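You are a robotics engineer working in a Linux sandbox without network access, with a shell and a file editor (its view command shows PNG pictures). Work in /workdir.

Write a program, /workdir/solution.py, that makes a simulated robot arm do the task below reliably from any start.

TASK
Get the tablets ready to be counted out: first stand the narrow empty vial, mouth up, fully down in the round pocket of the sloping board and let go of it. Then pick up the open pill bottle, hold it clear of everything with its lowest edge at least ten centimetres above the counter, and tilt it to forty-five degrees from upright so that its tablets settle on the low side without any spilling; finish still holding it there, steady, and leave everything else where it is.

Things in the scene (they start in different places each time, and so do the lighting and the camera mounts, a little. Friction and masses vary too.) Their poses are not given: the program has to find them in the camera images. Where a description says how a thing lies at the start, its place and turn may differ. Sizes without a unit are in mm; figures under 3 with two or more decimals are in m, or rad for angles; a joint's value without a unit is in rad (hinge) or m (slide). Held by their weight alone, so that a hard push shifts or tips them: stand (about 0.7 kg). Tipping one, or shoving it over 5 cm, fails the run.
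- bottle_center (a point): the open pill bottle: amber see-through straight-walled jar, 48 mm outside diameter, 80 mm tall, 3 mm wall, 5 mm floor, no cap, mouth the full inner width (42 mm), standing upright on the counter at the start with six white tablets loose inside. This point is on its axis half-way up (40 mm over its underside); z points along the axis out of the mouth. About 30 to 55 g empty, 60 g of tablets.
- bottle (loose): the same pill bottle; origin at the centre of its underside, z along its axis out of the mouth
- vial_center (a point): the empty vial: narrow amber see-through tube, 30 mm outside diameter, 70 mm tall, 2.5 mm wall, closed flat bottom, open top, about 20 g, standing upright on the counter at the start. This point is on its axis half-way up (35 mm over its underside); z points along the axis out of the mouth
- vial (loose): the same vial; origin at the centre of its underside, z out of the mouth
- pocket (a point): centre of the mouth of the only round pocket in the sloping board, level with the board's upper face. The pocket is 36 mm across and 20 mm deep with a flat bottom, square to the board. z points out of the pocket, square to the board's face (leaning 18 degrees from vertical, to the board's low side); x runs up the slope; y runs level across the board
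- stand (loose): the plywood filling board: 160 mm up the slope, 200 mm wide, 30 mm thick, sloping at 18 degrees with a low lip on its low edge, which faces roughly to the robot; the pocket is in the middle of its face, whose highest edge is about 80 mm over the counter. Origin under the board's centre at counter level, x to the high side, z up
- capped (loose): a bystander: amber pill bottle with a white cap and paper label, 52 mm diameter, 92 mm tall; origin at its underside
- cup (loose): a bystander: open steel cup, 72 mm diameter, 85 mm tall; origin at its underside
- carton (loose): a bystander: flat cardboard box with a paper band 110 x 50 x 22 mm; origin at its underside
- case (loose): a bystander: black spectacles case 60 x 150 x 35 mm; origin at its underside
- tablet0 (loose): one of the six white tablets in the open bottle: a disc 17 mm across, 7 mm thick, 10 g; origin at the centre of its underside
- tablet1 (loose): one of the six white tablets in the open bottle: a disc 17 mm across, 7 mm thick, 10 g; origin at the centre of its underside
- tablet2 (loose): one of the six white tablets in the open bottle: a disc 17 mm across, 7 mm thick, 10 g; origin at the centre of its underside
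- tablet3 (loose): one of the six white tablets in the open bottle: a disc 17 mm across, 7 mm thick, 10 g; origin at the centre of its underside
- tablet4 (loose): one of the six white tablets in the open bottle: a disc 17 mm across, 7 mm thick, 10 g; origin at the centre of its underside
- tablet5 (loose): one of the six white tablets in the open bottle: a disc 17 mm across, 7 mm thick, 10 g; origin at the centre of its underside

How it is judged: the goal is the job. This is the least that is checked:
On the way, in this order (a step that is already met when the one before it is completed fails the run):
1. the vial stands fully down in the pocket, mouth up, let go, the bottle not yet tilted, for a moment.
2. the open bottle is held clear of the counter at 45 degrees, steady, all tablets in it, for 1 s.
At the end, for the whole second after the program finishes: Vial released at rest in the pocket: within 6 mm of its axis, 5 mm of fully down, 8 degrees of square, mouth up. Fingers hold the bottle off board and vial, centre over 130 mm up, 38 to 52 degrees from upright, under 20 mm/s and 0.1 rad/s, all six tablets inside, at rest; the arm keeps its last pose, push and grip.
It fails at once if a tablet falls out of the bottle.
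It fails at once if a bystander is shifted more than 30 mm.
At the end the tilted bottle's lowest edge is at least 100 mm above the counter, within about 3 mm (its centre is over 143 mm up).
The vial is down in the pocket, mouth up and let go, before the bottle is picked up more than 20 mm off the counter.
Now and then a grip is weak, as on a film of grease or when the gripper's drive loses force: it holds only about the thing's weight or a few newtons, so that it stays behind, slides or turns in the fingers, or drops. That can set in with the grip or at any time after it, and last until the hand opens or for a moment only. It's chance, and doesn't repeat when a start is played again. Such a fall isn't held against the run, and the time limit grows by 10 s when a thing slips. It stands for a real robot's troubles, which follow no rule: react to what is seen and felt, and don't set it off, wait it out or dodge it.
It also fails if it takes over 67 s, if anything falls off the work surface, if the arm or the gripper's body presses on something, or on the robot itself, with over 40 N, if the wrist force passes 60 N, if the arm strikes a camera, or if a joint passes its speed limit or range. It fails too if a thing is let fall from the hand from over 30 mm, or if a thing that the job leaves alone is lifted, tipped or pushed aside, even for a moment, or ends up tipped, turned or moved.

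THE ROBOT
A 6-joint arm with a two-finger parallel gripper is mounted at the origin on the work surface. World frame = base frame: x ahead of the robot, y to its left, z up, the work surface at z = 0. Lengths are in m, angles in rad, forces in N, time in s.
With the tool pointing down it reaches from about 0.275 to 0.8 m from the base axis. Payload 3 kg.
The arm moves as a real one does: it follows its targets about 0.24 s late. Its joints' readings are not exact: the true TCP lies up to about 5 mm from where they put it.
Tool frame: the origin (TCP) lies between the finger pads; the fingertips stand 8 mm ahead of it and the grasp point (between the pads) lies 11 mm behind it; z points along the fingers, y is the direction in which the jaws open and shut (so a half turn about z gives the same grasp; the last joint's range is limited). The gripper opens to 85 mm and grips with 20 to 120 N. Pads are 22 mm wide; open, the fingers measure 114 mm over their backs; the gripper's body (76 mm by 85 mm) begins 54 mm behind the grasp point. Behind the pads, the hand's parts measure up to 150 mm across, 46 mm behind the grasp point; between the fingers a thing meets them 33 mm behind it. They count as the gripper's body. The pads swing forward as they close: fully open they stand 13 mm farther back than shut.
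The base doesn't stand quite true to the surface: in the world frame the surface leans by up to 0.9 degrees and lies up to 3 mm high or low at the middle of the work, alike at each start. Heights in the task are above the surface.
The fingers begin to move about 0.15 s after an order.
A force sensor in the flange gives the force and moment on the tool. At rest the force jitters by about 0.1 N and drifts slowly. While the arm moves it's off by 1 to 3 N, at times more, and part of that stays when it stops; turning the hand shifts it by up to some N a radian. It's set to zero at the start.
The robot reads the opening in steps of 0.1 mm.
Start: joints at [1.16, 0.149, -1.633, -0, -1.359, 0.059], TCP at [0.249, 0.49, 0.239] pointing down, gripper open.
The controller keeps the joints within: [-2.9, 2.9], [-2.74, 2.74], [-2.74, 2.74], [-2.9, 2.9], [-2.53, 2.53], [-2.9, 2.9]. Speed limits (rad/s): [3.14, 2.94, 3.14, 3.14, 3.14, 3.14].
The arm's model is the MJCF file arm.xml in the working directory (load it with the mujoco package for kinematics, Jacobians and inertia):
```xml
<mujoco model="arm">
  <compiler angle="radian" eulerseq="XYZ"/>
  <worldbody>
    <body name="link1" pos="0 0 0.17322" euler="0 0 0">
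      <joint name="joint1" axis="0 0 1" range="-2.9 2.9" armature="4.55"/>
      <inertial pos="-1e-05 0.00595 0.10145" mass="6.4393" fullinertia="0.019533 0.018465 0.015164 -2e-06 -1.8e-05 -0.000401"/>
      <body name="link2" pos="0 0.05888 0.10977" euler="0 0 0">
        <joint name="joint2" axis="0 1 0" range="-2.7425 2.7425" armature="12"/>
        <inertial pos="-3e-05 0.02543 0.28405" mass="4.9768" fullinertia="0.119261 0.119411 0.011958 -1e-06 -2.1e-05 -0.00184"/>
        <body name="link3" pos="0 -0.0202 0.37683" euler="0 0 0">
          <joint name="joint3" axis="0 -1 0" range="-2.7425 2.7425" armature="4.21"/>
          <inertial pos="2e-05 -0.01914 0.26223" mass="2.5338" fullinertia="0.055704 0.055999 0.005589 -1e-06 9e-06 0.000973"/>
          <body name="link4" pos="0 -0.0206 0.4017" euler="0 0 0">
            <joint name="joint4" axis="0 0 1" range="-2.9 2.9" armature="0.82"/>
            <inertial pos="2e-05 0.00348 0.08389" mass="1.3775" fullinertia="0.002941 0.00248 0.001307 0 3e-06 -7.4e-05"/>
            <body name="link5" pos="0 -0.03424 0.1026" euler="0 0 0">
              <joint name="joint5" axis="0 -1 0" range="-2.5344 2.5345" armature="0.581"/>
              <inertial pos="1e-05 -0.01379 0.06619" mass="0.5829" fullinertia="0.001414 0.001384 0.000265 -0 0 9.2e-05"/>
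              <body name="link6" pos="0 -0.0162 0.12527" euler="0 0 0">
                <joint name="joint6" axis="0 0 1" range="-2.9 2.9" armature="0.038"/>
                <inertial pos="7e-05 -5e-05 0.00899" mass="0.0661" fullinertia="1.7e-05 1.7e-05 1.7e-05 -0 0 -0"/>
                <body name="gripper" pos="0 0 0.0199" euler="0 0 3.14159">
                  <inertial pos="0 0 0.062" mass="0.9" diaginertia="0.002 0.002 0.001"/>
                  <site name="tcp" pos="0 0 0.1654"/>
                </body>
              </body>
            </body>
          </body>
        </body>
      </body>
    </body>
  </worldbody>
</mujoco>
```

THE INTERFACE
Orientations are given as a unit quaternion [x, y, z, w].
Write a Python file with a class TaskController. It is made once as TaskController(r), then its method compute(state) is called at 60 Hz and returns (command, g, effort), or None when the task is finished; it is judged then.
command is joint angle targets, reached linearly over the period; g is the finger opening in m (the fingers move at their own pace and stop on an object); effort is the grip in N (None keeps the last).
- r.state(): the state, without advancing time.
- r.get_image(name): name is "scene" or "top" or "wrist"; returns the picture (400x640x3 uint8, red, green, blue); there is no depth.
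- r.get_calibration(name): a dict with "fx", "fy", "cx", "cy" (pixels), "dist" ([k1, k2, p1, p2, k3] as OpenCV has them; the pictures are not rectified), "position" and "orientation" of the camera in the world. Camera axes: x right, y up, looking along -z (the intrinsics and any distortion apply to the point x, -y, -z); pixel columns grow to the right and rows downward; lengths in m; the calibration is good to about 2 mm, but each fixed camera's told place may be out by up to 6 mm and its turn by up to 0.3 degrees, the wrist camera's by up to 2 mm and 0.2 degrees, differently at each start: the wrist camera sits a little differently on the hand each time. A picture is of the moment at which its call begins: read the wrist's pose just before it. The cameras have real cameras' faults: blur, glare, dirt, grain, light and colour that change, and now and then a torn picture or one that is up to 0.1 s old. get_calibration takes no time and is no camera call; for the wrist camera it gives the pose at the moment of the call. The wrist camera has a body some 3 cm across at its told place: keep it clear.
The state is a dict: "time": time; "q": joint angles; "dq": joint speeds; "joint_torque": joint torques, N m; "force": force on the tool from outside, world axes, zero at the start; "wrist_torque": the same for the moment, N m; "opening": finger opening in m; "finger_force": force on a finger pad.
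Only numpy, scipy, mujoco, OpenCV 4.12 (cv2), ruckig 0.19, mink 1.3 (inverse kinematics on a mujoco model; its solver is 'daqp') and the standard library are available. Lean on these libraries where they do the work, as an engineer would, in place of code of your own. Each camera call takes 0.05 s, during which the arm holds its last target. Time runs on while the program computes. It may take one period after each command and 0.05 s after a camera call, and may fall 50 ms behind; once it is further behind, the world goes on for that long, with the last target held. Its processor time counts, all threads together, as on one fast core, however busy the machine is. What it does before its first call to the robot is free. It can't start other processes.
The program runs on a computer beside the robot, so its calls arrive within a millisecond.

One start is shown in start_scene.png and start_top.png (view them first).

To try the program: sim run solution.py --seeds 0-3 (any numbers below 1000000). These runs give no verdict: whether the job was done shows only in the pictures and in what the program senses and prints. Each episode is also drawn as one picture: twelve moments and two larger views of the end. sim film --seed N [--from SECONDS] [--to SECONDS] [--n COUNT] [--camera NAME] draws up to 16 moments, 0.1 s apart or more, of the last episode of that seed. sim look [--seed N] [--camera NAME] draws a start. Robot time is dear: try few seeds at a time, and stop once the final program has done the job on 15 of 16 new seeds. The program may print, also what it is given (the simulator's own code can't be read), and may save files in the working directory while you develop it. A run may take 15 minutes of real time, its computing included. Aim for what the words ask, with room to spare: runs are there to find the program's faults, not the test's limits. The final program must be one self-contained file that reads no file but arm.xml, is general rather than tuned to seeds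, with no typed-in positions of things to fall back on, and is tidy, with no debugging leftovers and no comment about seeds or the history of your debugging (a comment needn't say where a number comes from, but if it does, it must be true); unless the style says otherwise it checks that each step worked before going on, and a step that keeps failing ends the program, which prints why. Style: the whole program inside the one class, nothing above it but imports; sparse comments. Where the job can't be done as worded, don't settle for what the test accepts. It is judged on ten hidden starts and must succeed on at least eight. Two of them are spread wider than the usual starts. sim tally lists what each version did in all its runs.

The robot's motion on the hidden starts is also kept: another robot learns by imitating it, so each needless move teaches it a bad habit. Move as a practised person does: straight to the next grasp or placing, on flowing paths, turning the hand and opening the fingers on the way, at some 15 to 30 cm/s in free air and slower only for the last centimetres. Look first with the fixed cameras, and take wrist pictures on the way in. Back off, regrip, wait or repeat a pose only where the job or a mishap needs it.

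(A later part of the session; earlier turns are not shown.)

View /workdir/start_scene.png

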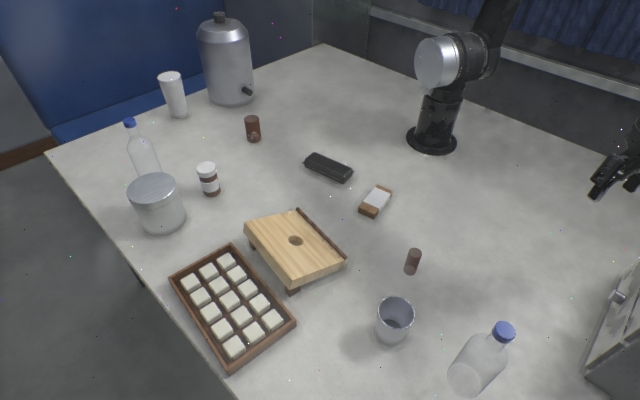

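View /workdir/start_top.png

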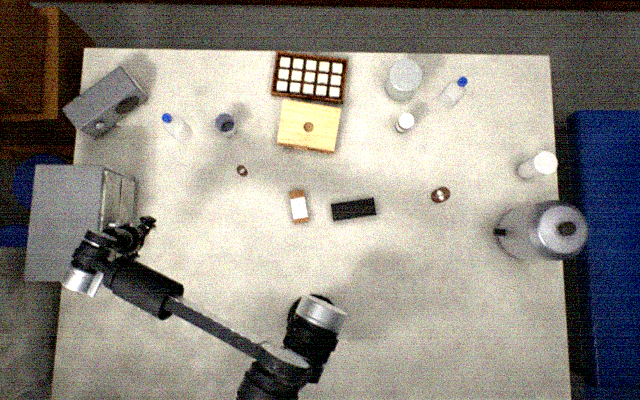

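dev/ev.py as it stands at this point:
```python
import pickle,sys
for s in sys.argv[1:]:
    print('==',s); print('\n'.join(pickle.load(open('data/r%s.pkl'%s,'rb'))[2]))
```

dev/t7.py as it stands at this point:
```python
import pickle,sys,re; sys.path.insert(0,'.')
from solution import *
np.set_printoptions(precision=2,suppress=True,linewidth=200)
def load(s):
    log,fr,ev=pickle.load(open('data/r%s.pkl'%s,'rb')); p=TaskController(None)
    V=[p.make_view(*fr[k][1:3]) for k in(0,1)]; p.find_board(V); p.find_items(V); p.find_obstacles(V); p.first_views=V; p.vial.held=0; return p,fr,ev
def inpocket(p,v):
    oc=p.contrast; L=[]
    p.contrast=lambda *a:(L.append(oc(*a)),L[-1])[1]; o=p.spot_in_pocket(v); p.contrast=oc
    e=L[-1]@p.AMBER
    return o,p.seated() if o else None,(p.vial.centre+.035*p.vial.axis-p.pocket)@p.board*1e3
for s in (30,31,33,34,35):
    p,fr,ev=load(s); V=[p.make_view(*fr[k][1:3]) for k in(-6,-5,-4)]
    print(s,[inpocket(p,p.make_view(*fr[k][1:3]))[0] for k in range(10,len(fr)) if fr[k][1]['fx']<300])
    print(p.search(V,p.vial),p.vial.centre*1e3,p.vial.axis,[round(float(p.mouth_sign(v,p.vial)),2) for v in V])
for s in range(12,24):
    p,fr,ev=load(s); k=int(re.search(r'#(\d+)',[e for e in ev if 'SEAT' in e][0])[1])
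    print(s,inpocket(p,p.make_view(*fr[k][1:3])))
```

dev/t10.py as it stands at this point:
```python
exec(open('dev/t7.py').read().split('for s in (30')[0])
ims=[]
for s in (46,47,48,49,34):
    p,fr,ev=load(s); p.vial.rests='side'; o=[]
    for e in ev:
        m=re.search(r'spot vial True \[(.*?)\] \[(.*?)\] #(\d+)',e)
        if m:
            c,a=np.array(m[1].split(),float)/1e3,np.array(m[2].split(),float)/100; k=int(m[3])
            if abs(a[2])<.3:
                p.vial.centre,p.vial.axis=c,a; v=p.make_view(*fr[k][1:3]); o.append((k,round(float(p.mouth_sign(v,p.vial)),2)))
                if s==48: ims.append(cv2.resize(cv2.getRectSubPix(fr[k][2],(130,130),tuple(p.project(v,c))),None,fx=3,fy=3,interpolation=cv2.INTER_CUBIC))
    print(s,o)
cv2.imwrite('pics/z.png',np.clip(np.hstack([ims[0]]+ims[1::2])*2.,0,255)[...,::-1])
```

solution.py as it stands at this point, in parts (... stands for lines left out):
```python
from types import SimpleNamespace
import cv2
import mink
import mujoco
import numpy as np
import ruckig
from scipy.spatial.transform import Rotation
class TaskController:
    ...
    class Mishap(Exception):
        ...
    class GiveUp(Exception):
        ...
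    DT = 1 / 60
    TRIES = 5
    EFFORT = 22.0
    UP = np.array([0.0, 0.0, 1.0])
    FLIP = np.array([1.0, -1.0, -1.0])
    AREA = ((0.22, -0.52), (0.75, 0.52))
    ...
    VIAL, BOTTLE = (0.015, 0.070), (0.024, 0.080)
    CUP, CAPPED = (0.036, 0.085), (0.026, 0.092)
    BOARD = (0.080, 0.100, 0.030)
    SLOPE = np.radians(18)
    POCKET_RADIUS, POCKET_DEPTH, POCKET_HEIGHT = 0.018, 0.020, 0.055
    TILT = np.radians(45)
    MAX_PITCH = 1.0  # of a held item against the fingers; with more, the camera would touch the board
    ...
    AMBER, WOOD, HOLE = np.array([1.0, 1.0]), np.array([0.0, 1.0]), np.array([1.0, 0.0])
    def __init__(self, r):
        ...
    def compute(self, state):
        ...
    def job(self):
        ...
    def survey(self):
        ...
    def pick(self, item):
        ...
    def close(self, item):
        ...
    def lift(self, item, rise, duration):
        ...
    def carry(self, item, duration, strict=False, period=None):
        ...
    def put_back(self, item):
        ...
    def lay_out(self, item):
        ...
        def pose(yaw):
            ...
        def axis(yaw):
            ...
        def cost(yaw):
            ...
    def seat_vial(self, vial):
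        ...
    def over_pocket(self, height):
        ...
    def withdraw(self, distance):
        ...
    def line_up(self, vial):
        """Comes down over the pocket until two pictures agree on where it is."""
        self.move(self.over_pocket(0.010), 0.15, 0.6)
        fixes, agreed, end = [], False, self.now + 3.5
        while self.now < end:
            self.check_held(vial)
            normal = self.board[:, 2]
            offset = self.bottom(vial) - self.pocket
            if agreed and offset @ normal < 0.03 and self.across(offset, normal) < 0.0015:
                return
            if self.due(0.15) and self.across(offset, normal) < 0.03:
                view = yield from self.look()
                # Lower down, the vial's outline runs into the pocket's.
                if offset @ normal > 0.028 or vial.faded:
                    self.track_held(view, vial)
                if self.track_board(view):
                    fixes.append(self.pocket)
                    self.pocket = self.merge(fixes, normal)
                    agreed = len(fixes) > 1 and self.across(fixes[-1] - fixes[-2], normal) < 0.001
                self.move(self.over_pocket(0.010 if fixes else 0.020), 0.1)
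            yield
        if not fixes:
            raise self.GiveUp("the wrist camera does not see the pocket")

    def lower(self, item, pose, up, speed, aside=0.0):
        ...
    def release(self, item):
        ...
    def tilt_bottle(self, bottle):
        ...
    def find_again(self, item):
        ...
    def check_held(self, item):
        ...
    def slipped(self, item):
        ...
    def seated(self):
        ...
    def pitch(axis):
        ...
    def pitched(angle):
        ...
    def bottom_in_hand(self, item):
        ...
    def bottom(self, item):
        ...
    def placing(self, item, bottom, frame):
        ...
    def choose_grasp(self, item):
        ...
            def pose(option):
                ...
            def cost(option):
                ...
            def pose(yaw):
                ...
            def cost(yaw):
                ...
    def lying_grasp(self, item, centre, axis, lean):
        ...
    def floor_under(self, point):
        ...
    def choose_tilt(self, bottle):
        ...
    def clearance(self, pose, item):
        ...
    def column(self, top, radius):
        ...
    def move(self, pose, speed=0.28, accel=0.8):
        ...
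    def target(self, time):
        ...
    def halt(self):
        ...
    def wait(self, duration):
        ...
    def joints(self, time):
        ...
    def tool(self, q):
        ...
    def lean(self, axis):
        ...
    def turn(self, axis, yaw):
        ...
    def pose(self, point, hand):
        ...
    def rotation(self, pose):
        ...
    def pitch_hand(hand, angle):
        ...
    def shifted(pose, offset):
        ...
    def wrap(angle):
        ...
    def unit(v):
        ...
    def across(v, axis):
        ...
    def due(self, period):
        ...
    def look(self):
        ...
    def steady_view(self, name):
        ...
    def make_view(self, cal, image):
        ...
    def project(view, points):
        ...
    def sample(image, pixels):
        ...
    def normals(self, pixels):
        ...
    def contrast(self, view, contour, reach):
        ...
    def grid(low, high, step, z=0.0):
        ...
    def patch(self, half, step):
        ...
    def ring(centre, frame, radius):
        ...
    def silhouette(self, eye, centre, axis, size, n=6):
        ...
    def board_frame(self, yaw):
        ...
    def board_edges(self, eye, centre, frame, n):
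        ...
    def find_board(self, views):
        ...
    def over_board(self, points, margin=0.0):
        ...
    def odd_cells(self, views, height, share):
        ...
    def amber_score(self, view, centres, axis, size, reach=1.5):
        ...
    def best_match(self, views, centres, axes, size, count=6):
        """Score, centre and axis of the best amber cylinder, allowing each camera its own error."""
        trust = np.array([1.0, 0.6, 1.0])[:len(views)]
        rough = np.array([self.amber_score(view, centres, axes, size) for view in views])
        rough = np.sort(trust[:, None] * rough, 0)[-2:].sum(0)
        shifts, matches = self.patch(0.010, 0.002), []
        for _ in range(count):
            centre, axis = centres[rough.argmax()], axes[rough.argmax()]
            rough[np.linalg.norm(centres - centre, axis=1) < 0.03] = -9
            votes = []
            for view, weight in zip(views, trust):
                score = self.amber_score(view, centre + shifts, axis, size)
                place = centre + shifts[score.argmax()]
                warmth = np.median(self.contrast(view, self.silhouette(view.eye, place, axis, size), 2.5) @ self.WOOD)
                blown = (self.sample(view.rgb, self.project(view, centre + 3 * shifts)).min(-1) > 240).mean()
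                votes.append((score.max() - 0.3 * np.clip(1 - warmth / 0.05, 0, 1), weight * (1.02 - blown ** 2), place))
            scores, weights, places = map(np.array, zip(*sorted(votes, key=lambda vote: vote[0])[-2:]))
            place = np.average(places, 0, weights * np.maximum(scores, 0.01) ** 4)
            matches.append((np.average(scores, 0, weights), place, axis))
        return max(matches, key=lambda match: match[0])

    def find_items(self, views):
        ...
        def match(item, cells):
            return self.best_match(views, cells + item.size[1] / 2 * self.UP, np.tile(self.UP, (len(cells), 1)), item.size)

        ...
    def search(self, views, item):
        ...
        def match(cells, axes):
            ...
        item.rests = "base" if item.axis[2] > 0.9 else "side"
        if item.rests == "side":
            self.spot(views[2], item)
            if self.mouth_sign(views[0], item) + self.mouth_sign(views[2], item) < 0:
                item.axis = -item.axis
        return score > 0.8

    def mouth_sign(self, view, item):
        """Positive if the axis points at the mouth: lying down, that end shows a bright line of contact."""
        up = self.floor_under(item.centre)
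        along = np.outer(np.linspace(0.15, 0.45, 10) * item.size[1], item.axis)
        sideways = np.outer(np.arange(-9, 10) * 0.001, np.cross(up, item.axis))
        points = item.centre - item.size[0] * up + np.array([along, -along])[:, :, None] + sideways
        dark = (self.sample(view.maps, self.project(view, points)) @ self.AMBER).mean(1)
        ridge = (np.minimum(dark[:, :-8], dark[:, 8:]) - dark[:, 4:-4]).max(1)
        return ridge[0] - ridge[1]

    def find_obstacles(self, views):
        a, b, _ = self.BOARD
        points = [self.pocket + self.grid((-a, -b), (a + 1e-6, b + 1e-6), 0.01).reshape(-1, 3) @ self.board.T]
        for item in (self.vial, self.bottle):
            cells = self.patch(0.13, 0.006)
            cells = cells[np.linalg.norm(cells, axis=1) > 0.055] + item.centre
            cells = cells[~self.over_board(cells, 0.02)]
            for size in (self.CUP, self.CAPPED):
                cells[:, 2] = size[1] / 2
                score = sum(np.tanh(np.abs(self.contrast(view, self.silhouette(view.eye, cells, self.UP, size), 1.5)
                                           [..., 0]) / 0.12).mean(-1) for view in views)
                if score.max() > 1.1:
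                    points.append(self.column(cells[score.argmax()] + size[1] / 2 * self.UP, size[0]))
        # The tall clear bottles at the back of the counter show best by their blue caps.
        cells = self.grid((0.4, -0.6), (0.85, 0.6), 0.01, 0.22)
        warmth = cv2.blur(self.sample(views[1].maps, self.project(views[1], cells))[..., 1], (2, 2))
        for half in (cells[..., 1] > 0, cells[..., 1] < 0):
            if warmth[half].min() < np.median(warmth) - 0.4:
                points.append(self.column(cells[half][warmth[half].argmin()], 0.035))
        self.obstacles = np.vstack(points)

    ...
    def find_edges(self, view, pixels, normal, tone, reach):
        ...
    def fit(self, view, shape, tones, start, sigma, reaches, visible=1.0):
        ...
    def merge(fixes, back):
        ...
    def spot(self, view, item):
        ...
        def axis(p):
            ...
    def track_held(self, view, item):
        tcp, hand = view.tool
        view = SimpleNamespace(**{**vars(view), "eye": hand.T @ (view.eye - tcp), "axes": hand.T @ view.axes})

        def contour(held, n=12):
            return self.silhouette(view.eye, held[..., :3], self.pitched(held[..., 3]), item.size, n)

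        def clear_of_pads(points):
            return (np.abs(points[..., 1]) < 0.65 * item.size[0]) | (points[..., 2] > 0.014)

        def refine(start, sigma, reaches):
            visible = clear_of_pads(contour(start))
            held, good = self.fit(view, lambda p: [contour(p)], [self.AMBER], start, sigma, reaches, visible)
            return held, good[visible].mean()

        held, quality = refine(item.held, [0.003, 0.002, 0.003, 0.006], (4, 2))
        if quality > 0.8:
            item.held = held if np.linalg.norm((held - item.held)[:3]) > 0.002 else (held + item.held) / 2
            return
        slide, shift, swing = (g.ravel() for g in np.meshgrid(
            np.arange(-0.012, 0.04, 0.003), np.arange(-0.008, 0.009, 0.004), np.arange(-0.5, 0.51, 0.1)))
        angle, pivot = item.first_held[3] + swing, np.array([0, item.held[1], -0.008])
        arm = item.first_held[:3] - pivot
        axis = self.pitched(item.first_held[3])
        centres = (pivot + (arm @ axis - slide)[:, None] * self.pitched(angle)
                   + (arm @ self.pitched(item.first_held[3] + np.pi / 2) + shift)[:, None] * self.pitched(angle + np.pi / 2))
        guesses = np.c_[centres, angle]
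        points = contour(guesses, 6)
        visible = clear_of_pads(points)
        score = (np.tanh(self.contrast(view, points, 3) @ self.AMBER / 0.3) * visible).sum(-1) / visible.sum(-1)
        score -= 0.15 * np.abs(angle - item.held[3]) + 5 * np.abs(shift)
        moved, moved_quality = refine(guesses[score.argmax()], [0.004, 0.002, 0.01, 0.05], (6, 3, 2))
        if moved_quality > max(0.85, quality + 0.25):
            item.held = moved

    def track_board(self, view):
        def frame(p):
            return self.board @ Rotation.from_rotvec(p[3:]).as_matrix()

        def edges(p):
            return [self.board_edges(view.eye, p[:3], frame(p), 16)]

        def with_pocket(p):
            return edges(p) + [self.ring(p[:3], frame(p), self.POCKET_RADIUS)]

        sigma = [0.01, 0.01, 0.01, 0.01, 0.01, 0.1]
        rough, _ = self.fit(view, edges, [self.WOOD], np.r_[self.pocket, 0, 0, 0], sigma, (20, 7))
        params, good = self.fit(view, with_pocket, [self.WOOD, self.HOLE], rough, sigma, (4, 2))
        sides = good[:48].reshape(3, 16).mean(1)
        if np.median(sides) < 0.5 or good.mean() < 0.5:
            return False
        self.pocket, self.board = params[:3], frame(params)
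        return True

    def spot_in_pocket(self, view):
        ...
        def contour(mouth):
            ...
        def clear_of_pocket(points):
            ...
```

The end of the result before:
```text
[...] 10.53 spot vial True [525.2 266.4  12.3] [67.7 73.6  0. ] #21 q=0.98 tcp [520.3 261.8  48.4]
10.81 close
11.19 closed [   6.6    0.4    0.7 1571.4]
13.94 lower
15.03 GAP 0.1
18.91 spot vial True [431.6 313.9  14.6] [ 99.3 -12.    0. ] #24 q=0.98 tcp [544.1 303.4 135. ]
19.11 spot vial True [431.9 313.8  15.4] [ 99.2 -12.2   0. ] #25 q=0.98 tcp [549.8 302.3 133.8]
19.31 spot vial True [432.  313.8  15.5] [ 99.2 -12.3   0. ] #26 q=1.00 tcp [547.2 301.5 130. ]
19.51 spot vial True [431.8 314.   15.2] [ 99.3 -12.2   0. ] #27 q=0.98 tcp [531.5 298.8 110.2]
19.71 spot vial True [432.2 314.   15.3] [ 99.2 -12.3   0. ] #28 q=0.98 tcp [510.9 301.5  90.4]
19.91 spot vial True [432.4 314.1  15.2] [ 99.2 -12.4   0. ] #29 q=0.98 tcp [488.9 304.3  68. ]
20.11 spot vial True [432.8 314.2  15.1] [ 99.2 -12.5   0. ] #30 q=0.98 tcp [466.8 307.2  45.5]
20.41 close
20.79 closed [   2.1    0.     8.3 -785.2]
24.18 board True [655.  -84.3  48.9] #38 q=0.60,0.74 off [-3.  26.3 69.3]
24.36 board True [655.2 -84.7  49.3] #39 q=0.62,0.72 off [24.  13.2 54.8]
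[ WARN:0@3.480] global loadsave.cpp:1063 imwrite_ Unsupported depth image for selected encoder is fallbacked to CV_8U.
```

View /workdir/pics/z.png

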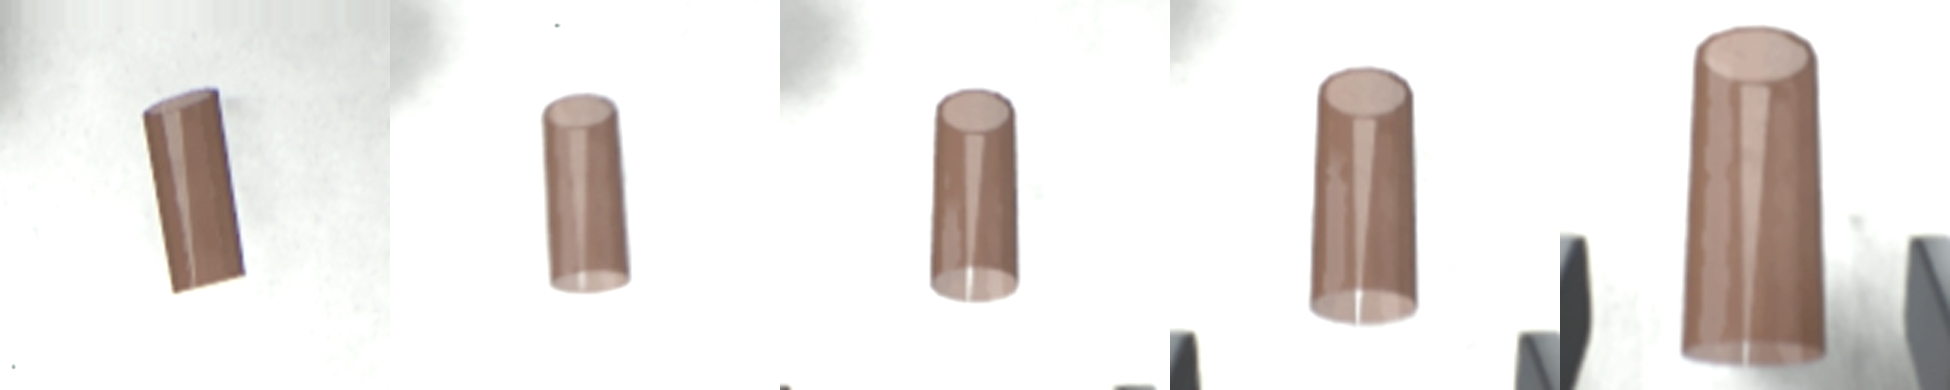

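```bash
cd /workdir; python dev/ev.py 46 | tail -5; python - <<'E'
s=open('solution.py').read()
def rep(a,b,n=1):
    global s
    assert s.count(a)==n,(a,s.count(a)); s=s.replace(a,b)
def between(a,b,new):
    global s
    i=s.index(a); j=s.index(b,i) if b else len(s); s=s[:i]+new+s[j:]
between("    def mouth_sign","    def find_obstacles",'''    def mouth_sign(self, view, item):
        """Positive if the axis points at the mouth: the bright line of contact widens towards that end."""
        up = self.floor_under(item.centre)
        along = np.outer(np.linspace(0.1, 0.4, 10) * item.size[1], item.axis)
        sideways = np.outer(np.arange(-8, 9) * 0.001, np.cross(up, item.axis))
        points = item.centre - item.size[0] * up + np.array([along, -along])[:, :, None] + sideways
        dark = self.sample(view.maps, self.project(view, points)) @ self.AMBER
        flanks = np.minimum(dark[..., :4].max(-1), dark[..., -4:].max(-1))
        area = np.median(np.maximum(flanks[..., None] - dark[..., 4:-4], 0).mean(-1), 1)
        return area[0] - area[1]

''')
rep("moved_quality > max(0.85, quality + 0.25)","moved_quality > max(0.93, quality + 0.25)")
open('solution.py','w').write(s)
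t=open('dev/t10.py').read()
t=t.replace("o.append((k,round(float(p.mouth_sign(v,p.vial)),2)))","o.append((k,round(float(p.mouth_sign(v,p.vial)),2))); o+=[('scene',round(float(p.mouth_sign(p.make_view(*fr[k-2][1:3]),p.vial)),2))] if fr[k-2][1]['fx']>300 else []").replace("(46,47,48,49,34)","(46,47,48,49,34,35)")
open('dev/t10.py','w').write(t)
E
python dev/t10.py 2>&1 | grep -v WARN; python dev/t7.py | head -6
```

```text
23.46 held [   1.9    0.5    8.2 -786.5] #37 q=0.96
24.18 held [   1.9    0.5    8.4 -786.7] #38 q=1.00
24.18 board True [655.  -84.3  48.9] #38 q=0.60,0.74 off [-3.  26.3 69.3]
24.36 held [    9.6     0.2     3.3 -1185.8] #39 q=0.72,1.00
24.36 board True [655.2 -84.7  49.3] #39 q=0.62,0.72 off [24.  13.2 54.8]
46 [(14, 0.07), ('scene', 0.0), (15, 0.09), ('scene', 0.0), (16, 0.07), (17, 0.07), (18, 0.09), (19, 0.1), (20, 0.08), (21, 0.06), (24, 0.07), (25, 0.07), (26, 0.05), (27, 0.04), (28, 0.1), (29, 0.12), (30, 0.1)]
47 [(14, 0.12), ('scene', 0.0), (15, 0.11), ('scene', 0.0), (16, 0.11), (17, 0.1), (18, 0.11), (19, 0.1), (20, 0.04), (21, 0.02)]
48 [(15, 0.1), ('scene', 0.0), (16, -0.09), ('scene', -0.04), (17, -0.21), (18, -0.23), (19, -0.21), (20, -0.16), (21, -0.13), (22, -0.13)]
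49 [(14, 0.12), ('scene', 0.14), (15, 0.13), ('scene', 0.0), (16, 0.14), (17, 0.13), (18, 0.12), (19, 0.12), (20, 0.09), (21, 0.11), (24, 0.1), (25, 0.11), (26, 0.12), (27, 0.09), (28, 0.07), (29, 0.02), (30, 0.01)]
34 [(17, 0.0), ('scene', 0.0), (18, -0.01), ('scene', 0.0), (19, -0.0), (20, -0.0), (21, 0.0), (22, -0.01), (23, 0.0), (24, 0.0), (25, 0.0), (26, 0.0)]
35 [(15, 0.11), ('scene', 0.02)]
30 [False, False, False, False, False, False, False, False, False]
True [332.44  60.7    9.19] [ 1.   -0.07  0.  ] [0.02, 0.0, 0.23]
31 [False, False, False, False, False]
False [586.22 126.22  10.34] [1. 0. 0.] [0.0, 0.01, 0.0]
33 [False, False, False, False, False, False, False, False, False, False, False]
True [622.29 113.6   10.76] [ 0.91 -0.41 -0.  ] [0.0, 0.09, 0.34]
```

```bash
cd /workdir; python - <<'E'
s=open('solution.py').read()
def rep(a,b,n=1):
    global s
    assert s.count(a)==n,(a,s.count(a)); s=s.replace(a,b)
def between(a,b,new):
    global s
    i=s.index(a); j=s.index(b,i) if b else len(s); s=s[:i]+new+s[j:]
between("        along = np.outer(np.linspace(0.1, 0.4","    def find_obstacles",'''        along = np.outer(np.linspace(0.1, 0.45, 10) * item.size[1], item.axis)
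        sideways = np.outer(np.arange(-8, 9) * 0.001, np.cross(up, item.axis))
        points = item.centre - item.size[0] * up + np.array([along, -along])[:, :, None] + sideways
        dark = self.sample(view.maps, self.project(view, points)) @ self.AMBER
        flanks = np.minimum(dark[..., :4].max(-1), dark[..., -4:].max(-1))
        area = np.maximum(flanks[..., None] - dark[..., 4:-4], 0).mean((1, 2))
        return area[0] - area[1]

''')
between("        held, quality = refine(item.held","    def track_board",'''        held, quality = refine(item.held, [0.003, 0.002, 0.003, 0.006], (4, 2))
        if quality > 0.8:
            item.held = held if np.linalg.norm((held - item.held)[:3]) > 0.002 else (held + item.held) / 2
        if quality > 0.62:
            return

        # It is no longer where it was: try it slid along, shifted across and swung about the pads.
        slide, shift, swing = (g.ravel() for g in np.meshgrid(
            np.arange(-0.012, 0.04, 0.003), np.arange(-0.008, 0.009, 0.004), np.arange(-0.5, 0.51, 0.1)))
        pivot, first = np.array([0, item.held[1], -0.008]), item.first_held
        along = (first[:3] - pivot) @ self.pitched(first[3]) - slide
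        aside = (first[:3] - pivot) @ self.pitched(first[3] + np.pi / 2) + shift
        angle = first[3] + swing
        centres = pivot + along[:, None] * self.pitched(angle) + aside[:, None] * self.pitched(angle + np.pi / 2)
        guesses = np.c_[centres, angle]
        points = contour(guesses, 6)
        visible = clear_of_pads(points)
        score = (np.tanh(self.contrast(view, points, 3) @ self.AMBER / 0.3) * visible).sum(-1) / visible.sum(-1)
        score -= 0.15 * np.abs(angle - item.held[3]) + 5 * np.abs(shift)
        held, quality = refine(guesses[score.argmax()], [0.004, 0.002, 0.01, 0.05], (6, 3, 2))
        if quality > 0.92:
            item.held = held

''')
rep("""                votes.append((score.max() - 0.3 * np.clip(1 - warmth / 0.05, 0, 1), weight * (1.02 - blown ** 2), place))
""","""                greyness = np.clip(1 - warmth / 0.05, 0, 1)
                votes.append((score.max() - 0.3 * greyness, weight * (1.02 - blown ** 2), place))
""")
rep("""            return self.best_match(views, cells + item.size[1] / 2 * self.UP, np.tile(self.UP, (len(cells), 1)), item.size)
""","""            centres = cells + item.size[1] / 2 * self.UP
            return self.best_match(views, centres, np.tile(self.UP, (len(cells), 1)), item.size)
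""")
rep("""        if not fixes:
            raise self.GiveUp("the wrist camera does not see the pocket")""","""        if not fixes:
            raise self.GiveUp("the wrist camera does not see the pocket")""")
open('solution.py','w').write(s)
E
python dev/t10.py 2>&1 | grep -v WARN; sed -n '420,900p' solution.py
```

```text
46 [(14, 0.07), ('scene', 0.0), (15, 0.1), ('scene', 0.0), (16, 0.09), (17, 0.09), (18, 0.1), (19, 0.11), (20, 0.11), (21, 0.09), (24, 0.13), (25, 0.15), (26, 0.12), (27, 0.11), (28, 0.15), (29, 0.17), (30, 0.11)]
47 [(14, 0.14), ('scene', 0.01), (15, 0.13), ('scene', 0.0), (16, 0.15), (17, 0.15), (18, 0.15), (19, 0.13), (20, 0.06), (21, 0.04)]
48 [(15, 0.14), ('scene', -0.0), (16, -0.09), ('scene', -0.04), (17, -0.19), (18, -0.22), (19, -0.21), (20, -0.18), (21, -0.13), (22, -0.15)]
49 [(14, 0.12), ('scene', 0.11), (15, 0.14), ('scene', 0.01), (16, 0.15), (17, 0.14), (18, 0.15), (19, 0.15), (20, 0.12), (21, 0.14), (24, 0.15), (25, 0.17), (26, 0.16), (27, 0.16), (28, 0.12), (29, 0.06), (30, 0.07)]
34 [(17, 0.05), ('scene', 0.0), (18, 0.13), ('scene', 0.0), (19, 0.16), (20, 0.15), (21, 0.16), (22, 0.13), (23, 0.12), (24, 0.09), (25, 0.08), (26, 0.08)]
35 [(15, 0.14), ('scene', 0.02)]
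        twist = abs(pose[5] - np.arctan2(pose[1], pose[0]))
        reach = min(0.845 - np.linalg.norm(wrist - 0.283 * self.UP), np.hypot(*wrist[:2]) - 0.22, 0.2 * (2.6 - twist))
        # Furniture lines the counter's ends, so the wrist must not lean out towards them.
        return min(room, reach, max(0.42, abs(pose[1]) + 0.03) - abs(wrist[1]))

    def column(self, top, radius):
        return np.vstack([self.ring(top - drop * self.UP, np.eye(3), radius) for drop in np.arange(0, top[2], 0.02)])

    # ---- Motion: a pose is (x, y, z, lean about x, lean about y, yaw); strokes overlap and add up ----

    def move(self, pose, speed=0.28, accel=0.8):
        delta = pose - self.goal
        length = max(np.linalg.norm(delta[:3]), 0.22 * np.linalg.norm(delta[3:]), 1e-5)
        request, profile = ruckig.InputParameter(1), ruckig.Trajectory(1)
        request.target_position = [length]
        request.max_velocity, request.max_acceleration, request.max_jerk = [speed], [accel], [6 * accel]
        ruckig.Ruckig(1).calculate(request, profile)
        self.strokes.append((self.r.state()["time"], profile, delta, length))
        self.goal = pose
        return profile.duration

    def target(self, time):
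        self.strokes = [s for s in self.strokes if time - s[0] < s[1].duration]
        return self.goal - sum(delta * (1 - profile.at_time(time - start)[0][0] / length)
                               for start, profile, delta, length in self.strokes)

    def halt(self):
        """Stops as soon as the arm can: it coasts on when rising, so that it never comes back down."""
        coast = 0.14 * self.velocity * (self.velocity[2] > -0.001)
        self.goal, self.strokes = self.pose(self.tcp + coast, self.hand), []

    def wait(self, duration):
        end = self.now + duration
        while self.now < end:
            yield

    def joints(self, time):
        pose, dt, self.commanded = self.target(time), np.clip(time - self.commanded, self.DT, 0.1) / 2, time
        rotation = mink.SO3.from_matrix(self.rotation(pose))
        self.task.set_target(mink.SE3.from_rotation_and_translation(rotation, pose[:3]))
        for _ in range(2):
            self.config.integrate_inplace(mink.solve_ik(self.config, [self.task], dt, "daqp", limits=self.limits), dt)
        return self.config.q.copy()

    def tool(self, q):
        self.data.qpos[:] = q
        mujoco.mj_kinematics(self.model, self.data)
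        site = self.data.site("tcp")
        return site.xpos.copy(), site.xmat.reshape(3, 3).copy()

    def lean(self, axis):
        normal = np.cross(self.UP, axis)
        return self.unit(normal) * np.arctan2(np.linalg.norm(normal), axis[2])

    def turn(self, axis, yaw):
        return (Rotation.from_rotvec(self.lean(axis)) * Rotation.from_euler("z", yaw)).as_matrix()

    def pose(self, point, hand):
        lean = self.lean(-hand[:, 2])
        x = Rotation.from_rotvec(-lean).apply(hand[:, 0])
        bearing = np.arctan2(point[1], point[0])
        return np.r_[point, lean[:2], bearing + self.wrap(np.arctan2(x[1], x[0]) - bearing)]

    def rotation(self, pose):
        return (Rotation.from_rotvec([pose[3], pose[4], 0]) * Rotation.from_euler("z", pose[5])).as_matrix() * self.FLIP

    @staticmethod
    def pitch_hand(hand, angle):
        return hand @ Rotation.from_euler("y", angle).as_matrix()

    @staticmethod
    def shifted(pose, offset):
        return pose + np.r_[offset, 0, 0, 0]

    @staticmethod
    def wrap(angle):
        return (angle + np.pi) % (2 * np.pi) - np.pi

    @staticmethod
    def unit(v):
        return v / (np.sqrt((v * v).sum(-1, keepdims=True)) + 1e-12)

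    @staticmethod
    def across(v, axis):
        return np.linalg.norm(v - (v @ axis) * axis)

    # ---- Pictures ----

    def due(self, period):
        return self.now - self.last_look > period

    def look(self):
        # The target stands still during a camera call, so it runs half that time ahead just before.
        self.lead = 0.025
        yield
        self.lead, self.last_look = 0.0, self.now
        tool = self.tool(self.r.state()["q"])
        view = self.make_view(self.r.get_calibration("wrist"), self.r.get_image("wrist"))
        view.tool = tool
        return view

    def steady_view(self, name):
        a, b, c = (self.r.get_image(name) for _ in range(3))
        median = np.maximum(np.minimum(a, b), np.minimum(np.maximum(a, b), c))
        return self.make_view(self.r.get_calibration(name), median)

    def make_view(self, cal, image):
        rgb = cv2.GaussianBlur(image.astype(np.float32), (5, 5), 0.8)
        maps = cv2.transform(cv2.log(rgb + 12), np.float32([[-0.2, -0.4, -0.4], [0.7, 0.3, -1.0]]))
        return SimpleNamespace(cal=cal, rgb=rgb, maps=maps, eye=np.array(cal["position"]),
                               axes=Rotation.from_quat(cal["orientation"]).as_matrix() * self.FLIP)

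    @staticmethod
    def project(view, points):
        local = (points - view.eye) @ view.axes
        depth = np.maximum(local[..., 2], 1e-3)
        x, y = np.clip(local[..., 0] / depth, -1.4, 1.4), np.clip(local[..., 1] / depth, -1.0, 1.0)
        k1, k2, p1, p2, k3 = view.cal["dist"]
        r2 = x * x + y * y
        radial = 1 + r2 * (k1 + r2 * (k2 + r2 * k3))
        u = x * radial + 2 * p1 * x * y + p2 * (r2 + 2 * x * x)
        v = y * radial + 2 * p2 * x * y + p1 * (r2 + 2 * y * y)
        return np.stack([u * view.cal["fx"] + view.cal["cx"], v * view.cal["fy"] + view.cal["cy"]], -1)

    @staticmethod
    def sample(image, pixels):
        flat = pixels.astype(np.float32).reshape(-1, pixels.shape[-2], 2)
        values = cv2.remap(image, flat, None, cv2.INTER_LINEAR, borderMode=cv2.BORDER_REPLICATE)
        return values.reshape(pixels.shape[:-1] + image.shape[2:])

    def normals(self, pixels):
        normal = self.unit(np.roll(pixels, -1, -2) - np.roll(pixels, 1, -2))[..., ::-1] * [1, -1]
        return normal * np.sign((normal * (pixels - pixels.mean(-2, keepdims=True))).sum((-1, -2), keepdims=True))

    def contrast(self, view, contour, reach):
        """Darkness and warmth just inside a contour less those just outside."""
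        pixels = self.project(view, contour)
        step = reach * self.normals(pixels)
        return self.sample(view.maps, pixels - step) - self.sample(view.maps, pixels + step)

    # ---- Contours of the known shapes ----

    @staticmethod
    def grid(low, high, step, z=0.0):
        x, y = np.meshgrid(np.arange(low[0], high[0], step), np.arange(low[1], high[1], step), indexing="ij")
        return np.stack([x, y, np.full_like(x, z)], -1)

    def patch(self, half, step):
        return self.grid((-half, -half), (half + 1e-6, half + 1e-6), step).reshape(-1, 3)

    @staticmethod
    def ring(centre, frame, radius):
        angle = np.arange(24) * np.pi / 12
        return centre + radius * np.c_[np.cos(angle), np.sin(angle)] @ frame[:, :2].T

    def silhouette(self, eye, centre, axis, size, n=6):
        radius, height = 0.98 * size[0], size[1]  # outlines look a little narrower than the things are
        along = ((eye - centre) * axis).sum(-1, keepdims=True)
        side = eye - centre - along * axis
        u = self.unit(side)
        v = np.cross(axis, u)
        limb = np.arccos(np.minimum(radius / ((side * u).sum(-1, keepdims=True) + 1e-9), 0.95))
        s = (np.arange(n) + 0.5) / n
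        far, near = limb + 2 * s * (np.pi - limb), limb * (1 - 2 * s)
        top, bottom = np.where(along > height / 2, far, near), -np.where(along < -height / 2, far, near)
        angle = np.concatenate([top, -limb + 0 * s, bottom, limb + 0 * s], -1)[..., None]
        rise = height * (np.concatenate([1 + 0 * s, 1 - s, 0 * s, s])[:, None] - 0.5)
        spoke = np.cos(angle) * u[..., None, :] + np.sin(angle) * v[..., None, :]
        return centre[..., None, :] + radius * spoke + rise * axis[..., None, :]

    def board_frame(self, yaw):
        return Rotation.from_euler("ZY", [yaw, -self.SLOPE]).as_matrix()

    def board_edges(self, eye, centre, frame, n):
        """The board's silhouette along its sides and high edge, leaving out the lip."""
        a, b, thickness = self.BOARD
        x, y, _ = (eye - centre) @ frame
        s, one = np.linspace(-0.92, 0.92, n), np.ones(n)
        local = np.vstack([np.c_[a * s, -b * one, -thickness * one * (y < -b)],
                           np.c_[a * one, b * s, -thickness * one * (x > a)],
                           np.c_[-a * s, b * one, -thickness * one * (y > b)]])
        return centre + local @ frame.T

    # ---- Searching the fixed cameras' pictures ----

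    def find_board(self, views):
        cells = self.grid(np.subtract(self.AREA[0], 0.1), np.add(self.AREA[1], 0.1), 0.006, self.POCKET_HEIGHT)
        wood = 0
        for view, weight in zip(views, (1.0, 0.5)):
            warmth = self.sample(view.maps, self.project(view, cells))[..., 1]
            wood = wood + weight * np.clip((warmth - np.median(warmth)) / 0.2, 0, 1)
        centre = cells.reshape(-1, 3)[cv2.blur(wood, (27, 21), borderType=cv2.BORDER_CONSTANT).argmax()]
        shifts, best = self.patch(0.054, 0.006), 0.0
        mouths = self.ring(centre, self.board_frame(0), self.POCKET_RADIUS) + shifts[:, None]
        pocket = sum(np.tanh(self.contrast(view, mouths, 2.5) @ self.HOLE / 0.25).mean(-1) for view in views)
        for yaw in np.radians(np.arange(-65, 66, 5)):
            frame = self.board_frame(yaw)
            score = 0.5 * pocket
            for view in views:
                contour = self.board_edges(view.eye, centre, frame, 6) + shifts[:, None]
                score = score + np.tanh(self.contrast(view, contour, 2.5) @ self.WOOD / 0.25).mean(-1)
            if score.max() > best:
                best, start = score.max(), np.r_[centre + shifts[score.argmax()], yaw]
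        if best < 0.55:
            return False
        fits = [self.fit(view, lambda p: [self.board_edges(view.eye, p[:3], self.board_frame(p[3]), 12)],
                         [self.WOOD], start, [0.01, 0.01, 1e-4, 0.1], (5, 3)) for view in views]
        params = np.average([params for params, _ in fits], 0, [good.mean() ** 4 + 1e-6 for _, good in fits])
        self.pocket, self.board = params[:3], self.board_frame(params[3])
        return True

    def over_board(self, points, margin=0.0):
        return (np.abs(((points - self.pocket) @ self.board)[..., :2]) < np.add(self.BOARD[:2], margin)).all(-1)

    def odd_cells(self, views, height, share):
        """Places where something small, dark or warm stands out from its surroundings."""
        cells, odd = self.grid(*self.AREA, 0.004, height), 0
        for view in views:
            level = self.sample(view.maps, self.project(view, cells)) @ self.AMBER
            odd = odd + cv2.morphologyEx(level, cv2.MORPH_TOPHAT, np.ones((25, 25), np.uint8))
        odd = cv2.blur(odd, (3, 3))
        cells = cells[odd > np.quantile(odd, 1 - share)]
        return cells[~self.over_board(cells)]

    def amber_score(self, view, centres, axis, size, reach=1.5):
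        edge = self.contrast(view, self.silhouette(view.eye, centres, axis, size), reach)
        return np.tanh(edge @ self.AMBER / 0.2).mean(-1)

    def best_match(self, views, centres, axes, size, count=6):
        """Score, centre and axis of the best amber cylinder, allowing each camera its own error."""
        trust = np.array([1.0, 0.6, 1.0])[:len(views)]
        rough = np.array([self.amber_score(view, centres, axes, size) for view in views])
        rough = np.sort(trust[:, None] * rough, 0)[-2:].sum(0)
        shifts, matches = self.patch(0.010, 0.002), []
        for _ in range(count):
            centre, axis = centres[rough.argmax()], axes[rough.argmax()]
            rough[np.linalg.norm(centres - centre, axis=1) < 0.03] = -9
            votes = []
            for view, weight in zip(views, trust):
                score = self.amber_score(view, centre + shifts, axis, size)
                place = centre + shifts[score.argmax()]
                warmth = np.median(self.contrast(view, self.silhouette(view.eye, place, axis, size), 2.5) @ self.WOOD)
                blown = (self.sample(view.rgb, self.project(view, centre + 3 * shifts)).min(-1) > 240).mean()
                greyness = np.clip(1 - warmth / 0.05, 0, 1)
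                votes.append((score.max() - 0.3 * greyness, weight * (1.02 - blown ** 2), place))
            scores, weights, places = map(np.array, zip(*sorted(votes, key=lambda vote: vote[0])[-2:]))
            place = np.average(places, 0, weights * np.maximum(scores, 0.01) ** 4)
            matches.append((np.average(scores, 0, weights), place, axis))
        return max(matches, key=lambda match: match[0])

    def find_items(self, views):
        cells = self.odd_cells(views, 0.05, 0.13) * [1, 1, 0]

        def match(item, cells):
            centres = cells + item.size[1] / 2 * self.UP
            return self.best_match(views, centres, np.tile(self.UP, (len(cells), 1)), item.size)

        (surer, first), (other, second) = sorted(((item, match(item, cells)) for item in (self.vial, self.bottle)),
                                                 key=lambda pair: -pair[1][0])
        if np.linalg.norm(first[1] - second[1]) < 0.045:
            second = match(other, cells[np.linalg.norm((cells - first[1])[:, :2], axis=1) > 0.045])
        (_, surer.centre, surer.axis), (score, other.centre, other.axis) = first, second
        return score > 0.55

    def search(self, views, item):
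        """Looks for a lost item: standing or lying on the counter, or lying on the board."""
        other = self.bottle if item is self.vial else self.vial
        radius, height = item.size
        ground = self.pocket[2] - self.POCKET_HEIGHT

        def match(cells, axes):
            cells = cells[np.linalg.norm((cells - other.centre)[:, :2], axis=1) > 0.035]
            centres, axes = np.repeat(cells, len(axes), 0), np.tile(axes, (len(cells), 1))
            if item.held is not None:
                # What looked like the item already at the start, in another place, is something else.
                old = np.mean([self.amber_score(view, centres, axes, item.size) for view in self.first_views], 0)
                new = (old < 0.2) | (np.linalg.norm(centres - item.centre, axis=1) < 0.04)
                centres, axes = centres[new], axes[new]
            return self.best_match(views, centres, axes, item.size)

        face = self.pocket + self.grid(-np.array(self.BOARD), self.BOARD, 0.007, radius).reshape(-1, 3) @ self.board.T
        standing = self.odd_cells(views, ground + height / 2, 0.12)
        lying = self.odd_cells(views, ground + radius, 0.12)[::3]
        score, item.centre, item.axis = max(match(standing, self.UP[None]),
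                                            match(lying, self.ring(0, np.eye(3), 1.0)[:12]),
                                            match(face, self.ring(0, self.board, 1.0)[:12]), key=lambda m: m[0])
        item.rests = "base" if item.axis[2] > 0.9 else "side"
        if item.rests == "side":
            self.spot(views[2], item)
            if self.mouth_sign(views[0], item) + self.mouth_sign(views[2], item) < 0:
                item.axis = -item.axis
        return score > 0.8

    def mouth_sign(self, view, item):
        """Positive if the axis points at the mouth: the bright line of contact widens towards that end."""
        up = self.floor_under(item.centre)
        along = np.outer(np.linspace(0.1, 0.45, 10) * item.size[1], item.axis)
        sideways = np.outer(np.arange(-8, 9) * 0.001, np.cross(up, item.axis))
        points = item.centre - item.size[0] * up + np.array([along, -along])[:, :, None] + sideways
        dark = self.sample(view.maps, self.project(view, points)) @ self.AMBER
        flanks = np.minimum(dark[..., :4].max(-1), dark[..., -4:].max(-1))
        area = np.maximum(flanks[..., None] - dark[..., 4:-4], 0).mean((1, 2))
        return area[0] - area[1]

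    def find_obstacles(self, views):
        a, b, _ = self.BOARD
        points = [self.pocket + self.grid((-a, -b), (a + 1e-6, b + 1e-6), 0.01).reshape(-1, 3) @ self.board.T]
        for item in (self.vial, self.bottle):
            cells = self.patch(0.13, 0.006)
            cells = cells[np.linalg.norm(cells, axis=1) > 0.055] + item.centre
            cells = cells[~self.over_board(cells, 0.02)]
            for size in (self.CUP, self.CAPPED):
                cells[:, 2] = size[1] / 2
                score = sum(np.tanh(np.abs(self.contrast(view, self.silhouette(view.eye, cells, self.UP, size), 1.5)
                                           [..., 0]) / 0.12).mean(-1) for view in views)
                if score.max() > 1.1:
                    points.append(self.column(cells[score.argmax()] + size[1] / 2 * self.UP, size[0]))
        # The tall clear bottles at the back of the counter show best by their blue caps.
        cells = self.grid((0.4, -0.6), (0.85, 0.6), 0.01, 0.22)
        warmth = cv2.blur(self.sample(views[1].maps, self.project(views[1], cells))[..., 1], (2, 2))
        for half in (cells[..., 1] > 0, cells[..., 1] < 0):
            if warmth[half].min() < np.median(warmth) - 0.4:
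                points.append(self.column(cells[half][warmth[half].argmin()], 0.035))
        self.obstacles = np.vstack(points)

    # ---- Fitting contours in the wrist camera's pictures ----

    def find_edges(self, view, pixels, normal, tone, reach):
        """Offset of the best edge along each normal, and how far it is trusted."""
        steps = np.arange(-reach - 1, reach + 1.1, 0.5)
        lines = pixels[:, None] + steps[:, None] * normal[:, None]
        if reach > 2:
            level = self.sample(view.maps, lines) @ tone
            slope = level[:, :-2] - level[:, 2:]
        else:
            rgb = self.sample(view.rgb, lines)
            slope = np.linalg.norm(rgb[:, :-2] - rgb[:, 2:], axis=-1) / (1.7 * rgb.mean((1, 2))[:, None] + 20)
        before, here, after, at = slope[:, :-2], slope[:, 1:-1], slope[:, 2:], steps[2:-2]
        merit = here * (here >= before) * (here > after) * (1 - 0.5 * (at / reach) ** 2)
        best = np.arange(len(pixels)), merit.argmax(1)
        fine = (before - after)[best] / np.minimum((before - 2 * here + after)[best], -1e-6)
        in_picture = (np.abs(pixels - [320, 200]) < [316, 196]).all(1)
        return at[best[1]] + 0.25 * np.clip(fine, -1, 1), np.clip((merit[best] - 0.01) / 0.03, 0, 1) * in_picture

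    def fit(self, view, shape, tones, start, sigma, reaches, visible=1.0):
        """Robust fit of shape's parameters; also tells which contour points lie on a true edge."""
        params, prior = np.array(start, float), np.array(sigma) ** -2.0
        for reach in reaches:
            parts = [self.project(view, contour) for contour in shape(params)]
            normals = [self.normals(pixels) for pixels in parts]
            edges = [self.find_edges(view, *part, reach) for part in zip(parts, normals, tones)]
            shift, trust = (np.concatenate(column) for column in zip(*edges))
            pixels, normal = np.vstack(parts), np.vstack(normals)
            nudged = np.array([np.vstack(shape(params + nudge)) for nudge in 1e-4 * np.eye(len(params))])
            jacobian = ((self.project(view, nudged) - pixels) * normal).sum(-1).T / 1e-4
            step = np.zeros(len(params))
            for scale in (reach, reach / 2, reach / 3, reach / 3):
                weight = visible * trust / (1 + ((shift - jacobian @ step) / scale) ** 2) ** 2
                step = np.linalg.solve(jacobian.T @ (jacobian * weight[:, None]) + np.diag(prior),
                                       jacobian.T @ (weight * shift) + prior * (start - params))
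            params += step
        stands_out = np.concatenate([self.contrast(view, contour, 2.5) @ tone > 0.05
                                     for contour, tone in zip(shape(params), tones)])
        return params, stands_out & (trust > 0.2) & (np.abs(shift - jacobian @ step) < 1.3)

    @staticmethod
    def merge(fixes, back):
        """A stale picture taken on the way in looks too far off, so the nearest recent range counts."""
        return fixes[-1] + (max(fix @ back for fix in fixes[-3:]) - fixes[-1] @ back) * back

    def spot(self, view, item):
        """Updates the place of a free item if it is seen near where it is expected."""
        if item.rests == "pocket":
            return self.spot_in_pocket(view)
        sideways = np.cross(self.floor_under(item.centre), item.axis) * (item.rests == "side")

        def axis(p):
            return self.unit(item.axis + p[3] * sideways)

        shifts = np.vstack([self.patch(0.028, 0.004) + dz * self.UP for dz in (-0.008, 0.004)])
        score = self.amber_score(view, item.centre + shifts, item.axis, item.size, 3.5)
        start = item.centre + shifts[(score - 2 * np.linalg.norm(shifts, axis=1)).argmax()]
        params, good = self.fit(view, lambda p: [self.silhouette(view.eye, p[:3], axis(p), item.size, 12)],
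                                [self.AMBER], np.r_[start, 0], [0.01, 0.01, 0.01, 0.2], (7, 4, 2, 2))
        if good.mean() < 0.7 or abs(params[2] - item.centre[2]) > 0.03:
            return False
        item.centre, item.axis = params[:3], axis(params)
        return True

    def track_held(self, view, item):
        tcp, hand = view.tool
        view = SimpleNamespace(**{**vars(view), "eye": hand.T @ (view.eye - tcp), "axes": hand.T @ view.axes})

        def contour(held, n=12):
            return self.silhouette(view.eye, held[..., :3], self.pitched(held[..., 3]), item.size, n)

        def clear_of_pads(points):
            return (np.abs(points[..., 1]) < 0.65 * item.size[0]) | (points[..., 2] > 0.014)

        def refine(start, sigma, reaches):
            visible = clear_of_pads(contour(start))
            held, good = self.fit(view, lambda p: [contour(p)], [self.AMBER], start, sigma, reaches, visible)
            return held, good[visible].mean()

        held, quality = refine(item.held, [0.003, 0.002, 0.003, 0.006], (4, 2))
        if quality > 0.8:
            item.held = held if np.linalg.norm((held - item.held)[:3]) > 0.002 else (held + item.held) / 2
        if quality > 0.62:
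            return

        # It is no longer where it was: try it slid along, shifted across and swung about the pads.
        slide, shift, swing = (g.ravel() for g in np.meshgrid(
            np.arange(-0.012, 0.04, 0.003), np.arange(-0.008, 0.009, 0.004), np.arange(-0.5, 0.51, 0.1)))
        pivot, first = np.array([0, item.held[1], -0.008]), item.first_held
        along = (first[:3] - pivot) @ self.pitched(first[3]) - slide
        aside = (first[:3] - pivot) @ self.pitched(first[3] + np.pi / 2) + shift
        angle = first[3] + swing
        centres = pivot + along[:, None] * self.pitched(angle) + aside[:, None] * self.pitched(angle + np.pi / 2)
        guesses = np.c_[centres, angle]
        points = contour(guesses, 6)
        visible = clear_of_pads(points)
        score = (np.tanh(self.contrast(view, points, 3) @ self.AMBER / 0.3) * visible).sum(-1) / visible.sum(-1)
        score -= 0.15 * np.abs(angle - item.held[3]) + 5 * np.abs(shift)
        held, quality = refine(guesses[score.argmax()], [0.004, 0.002, 0.01, 0.05], (6, 3, 2))
        if quality > 0.92:
            item.held = held

    def track_board(self, view):
        def frame(p):
            return self.board @ Rotation.from_rotvec(p[3:]).as_matrix()

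        def edges(p):
            return [self.board_edges(view.eye, p[:3], frame(p), 16)]

        def with_pocket(p):
            return edges(p) + [self.ring(p[:3], frame(p), self.POCKET_RADIUS)]

        sigma = [0.01, 0.01, 0.01, 0.01, 0.01, 0.1]
        rough, _ = self.fit(view, edges, [self.WOOD], np.r_[self.pocket, 0, 0, 0], sigma, (20, 7))
        params, good = self.fit(view, with_pocket, [self.WOOD, self.HOLE], rough, sigma, (4, 2))
        sides = good[:48].reshape(3, 16).mean(1)
        if np.median(sides) < 0.5 or good.mean() < 0.5:
            return False
        self.pocket, self.board = params[:3], frame(params)
        return True

    def spot_in_pocket(self, view):
        if not self.track_board(view):
            return False
        height, normal = self.VIAL[1], self.board[:, 2]
        floor = self.pocket - self.POCKET_DEPTH * normal

        def contour(mouth):
            axis = self.unit(mouth - floor)
            return self.silhouette(view.eye, mouth - height / 2 * axis, axis, self.VIAL, 12)

        def clear_of_pocket(points):
            rise, eye = (points - self.pocket) @ self.board, (view.eye - self.pocket) @ self.board
            on_face = eye + (rise - eye) * eye[2] / (eye[2] - rise[..., 2:])
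            return (rise[..., 2] > 0) & (np.linalg.norm(on_face, axis=-1) > self.POCKET_RADIUS + 0.004)

        guesses = floor + height * normal + self.patch(0.018, 0.002) @ self.board.T
        points = contour(guesses)
        visible = clear_of_pocket(points)
        score = (np.tanh(self.contrast(view, points, 2) @ self.AMBER / 0.3) * visible).sum(-1) / (visible.sum(-1) + 6)
        visible = visible[score.argmax()]
        mouth, good = self.fit(view, lambda p: [contour(p)], [self.AMBER], guesses[score.argmax()],
                               [0.005, 0.005, 0.003], (4, 2), visible)
        if good[visible].sum() < max(10, 0.7 * visible.sum()):
            return False
        self.vial.rests, self.vial.axis = "pocket", self.unit(mouth - floor)
        self.vial.centre = mouth - height / 2 * self.vial.axis
        return True
```

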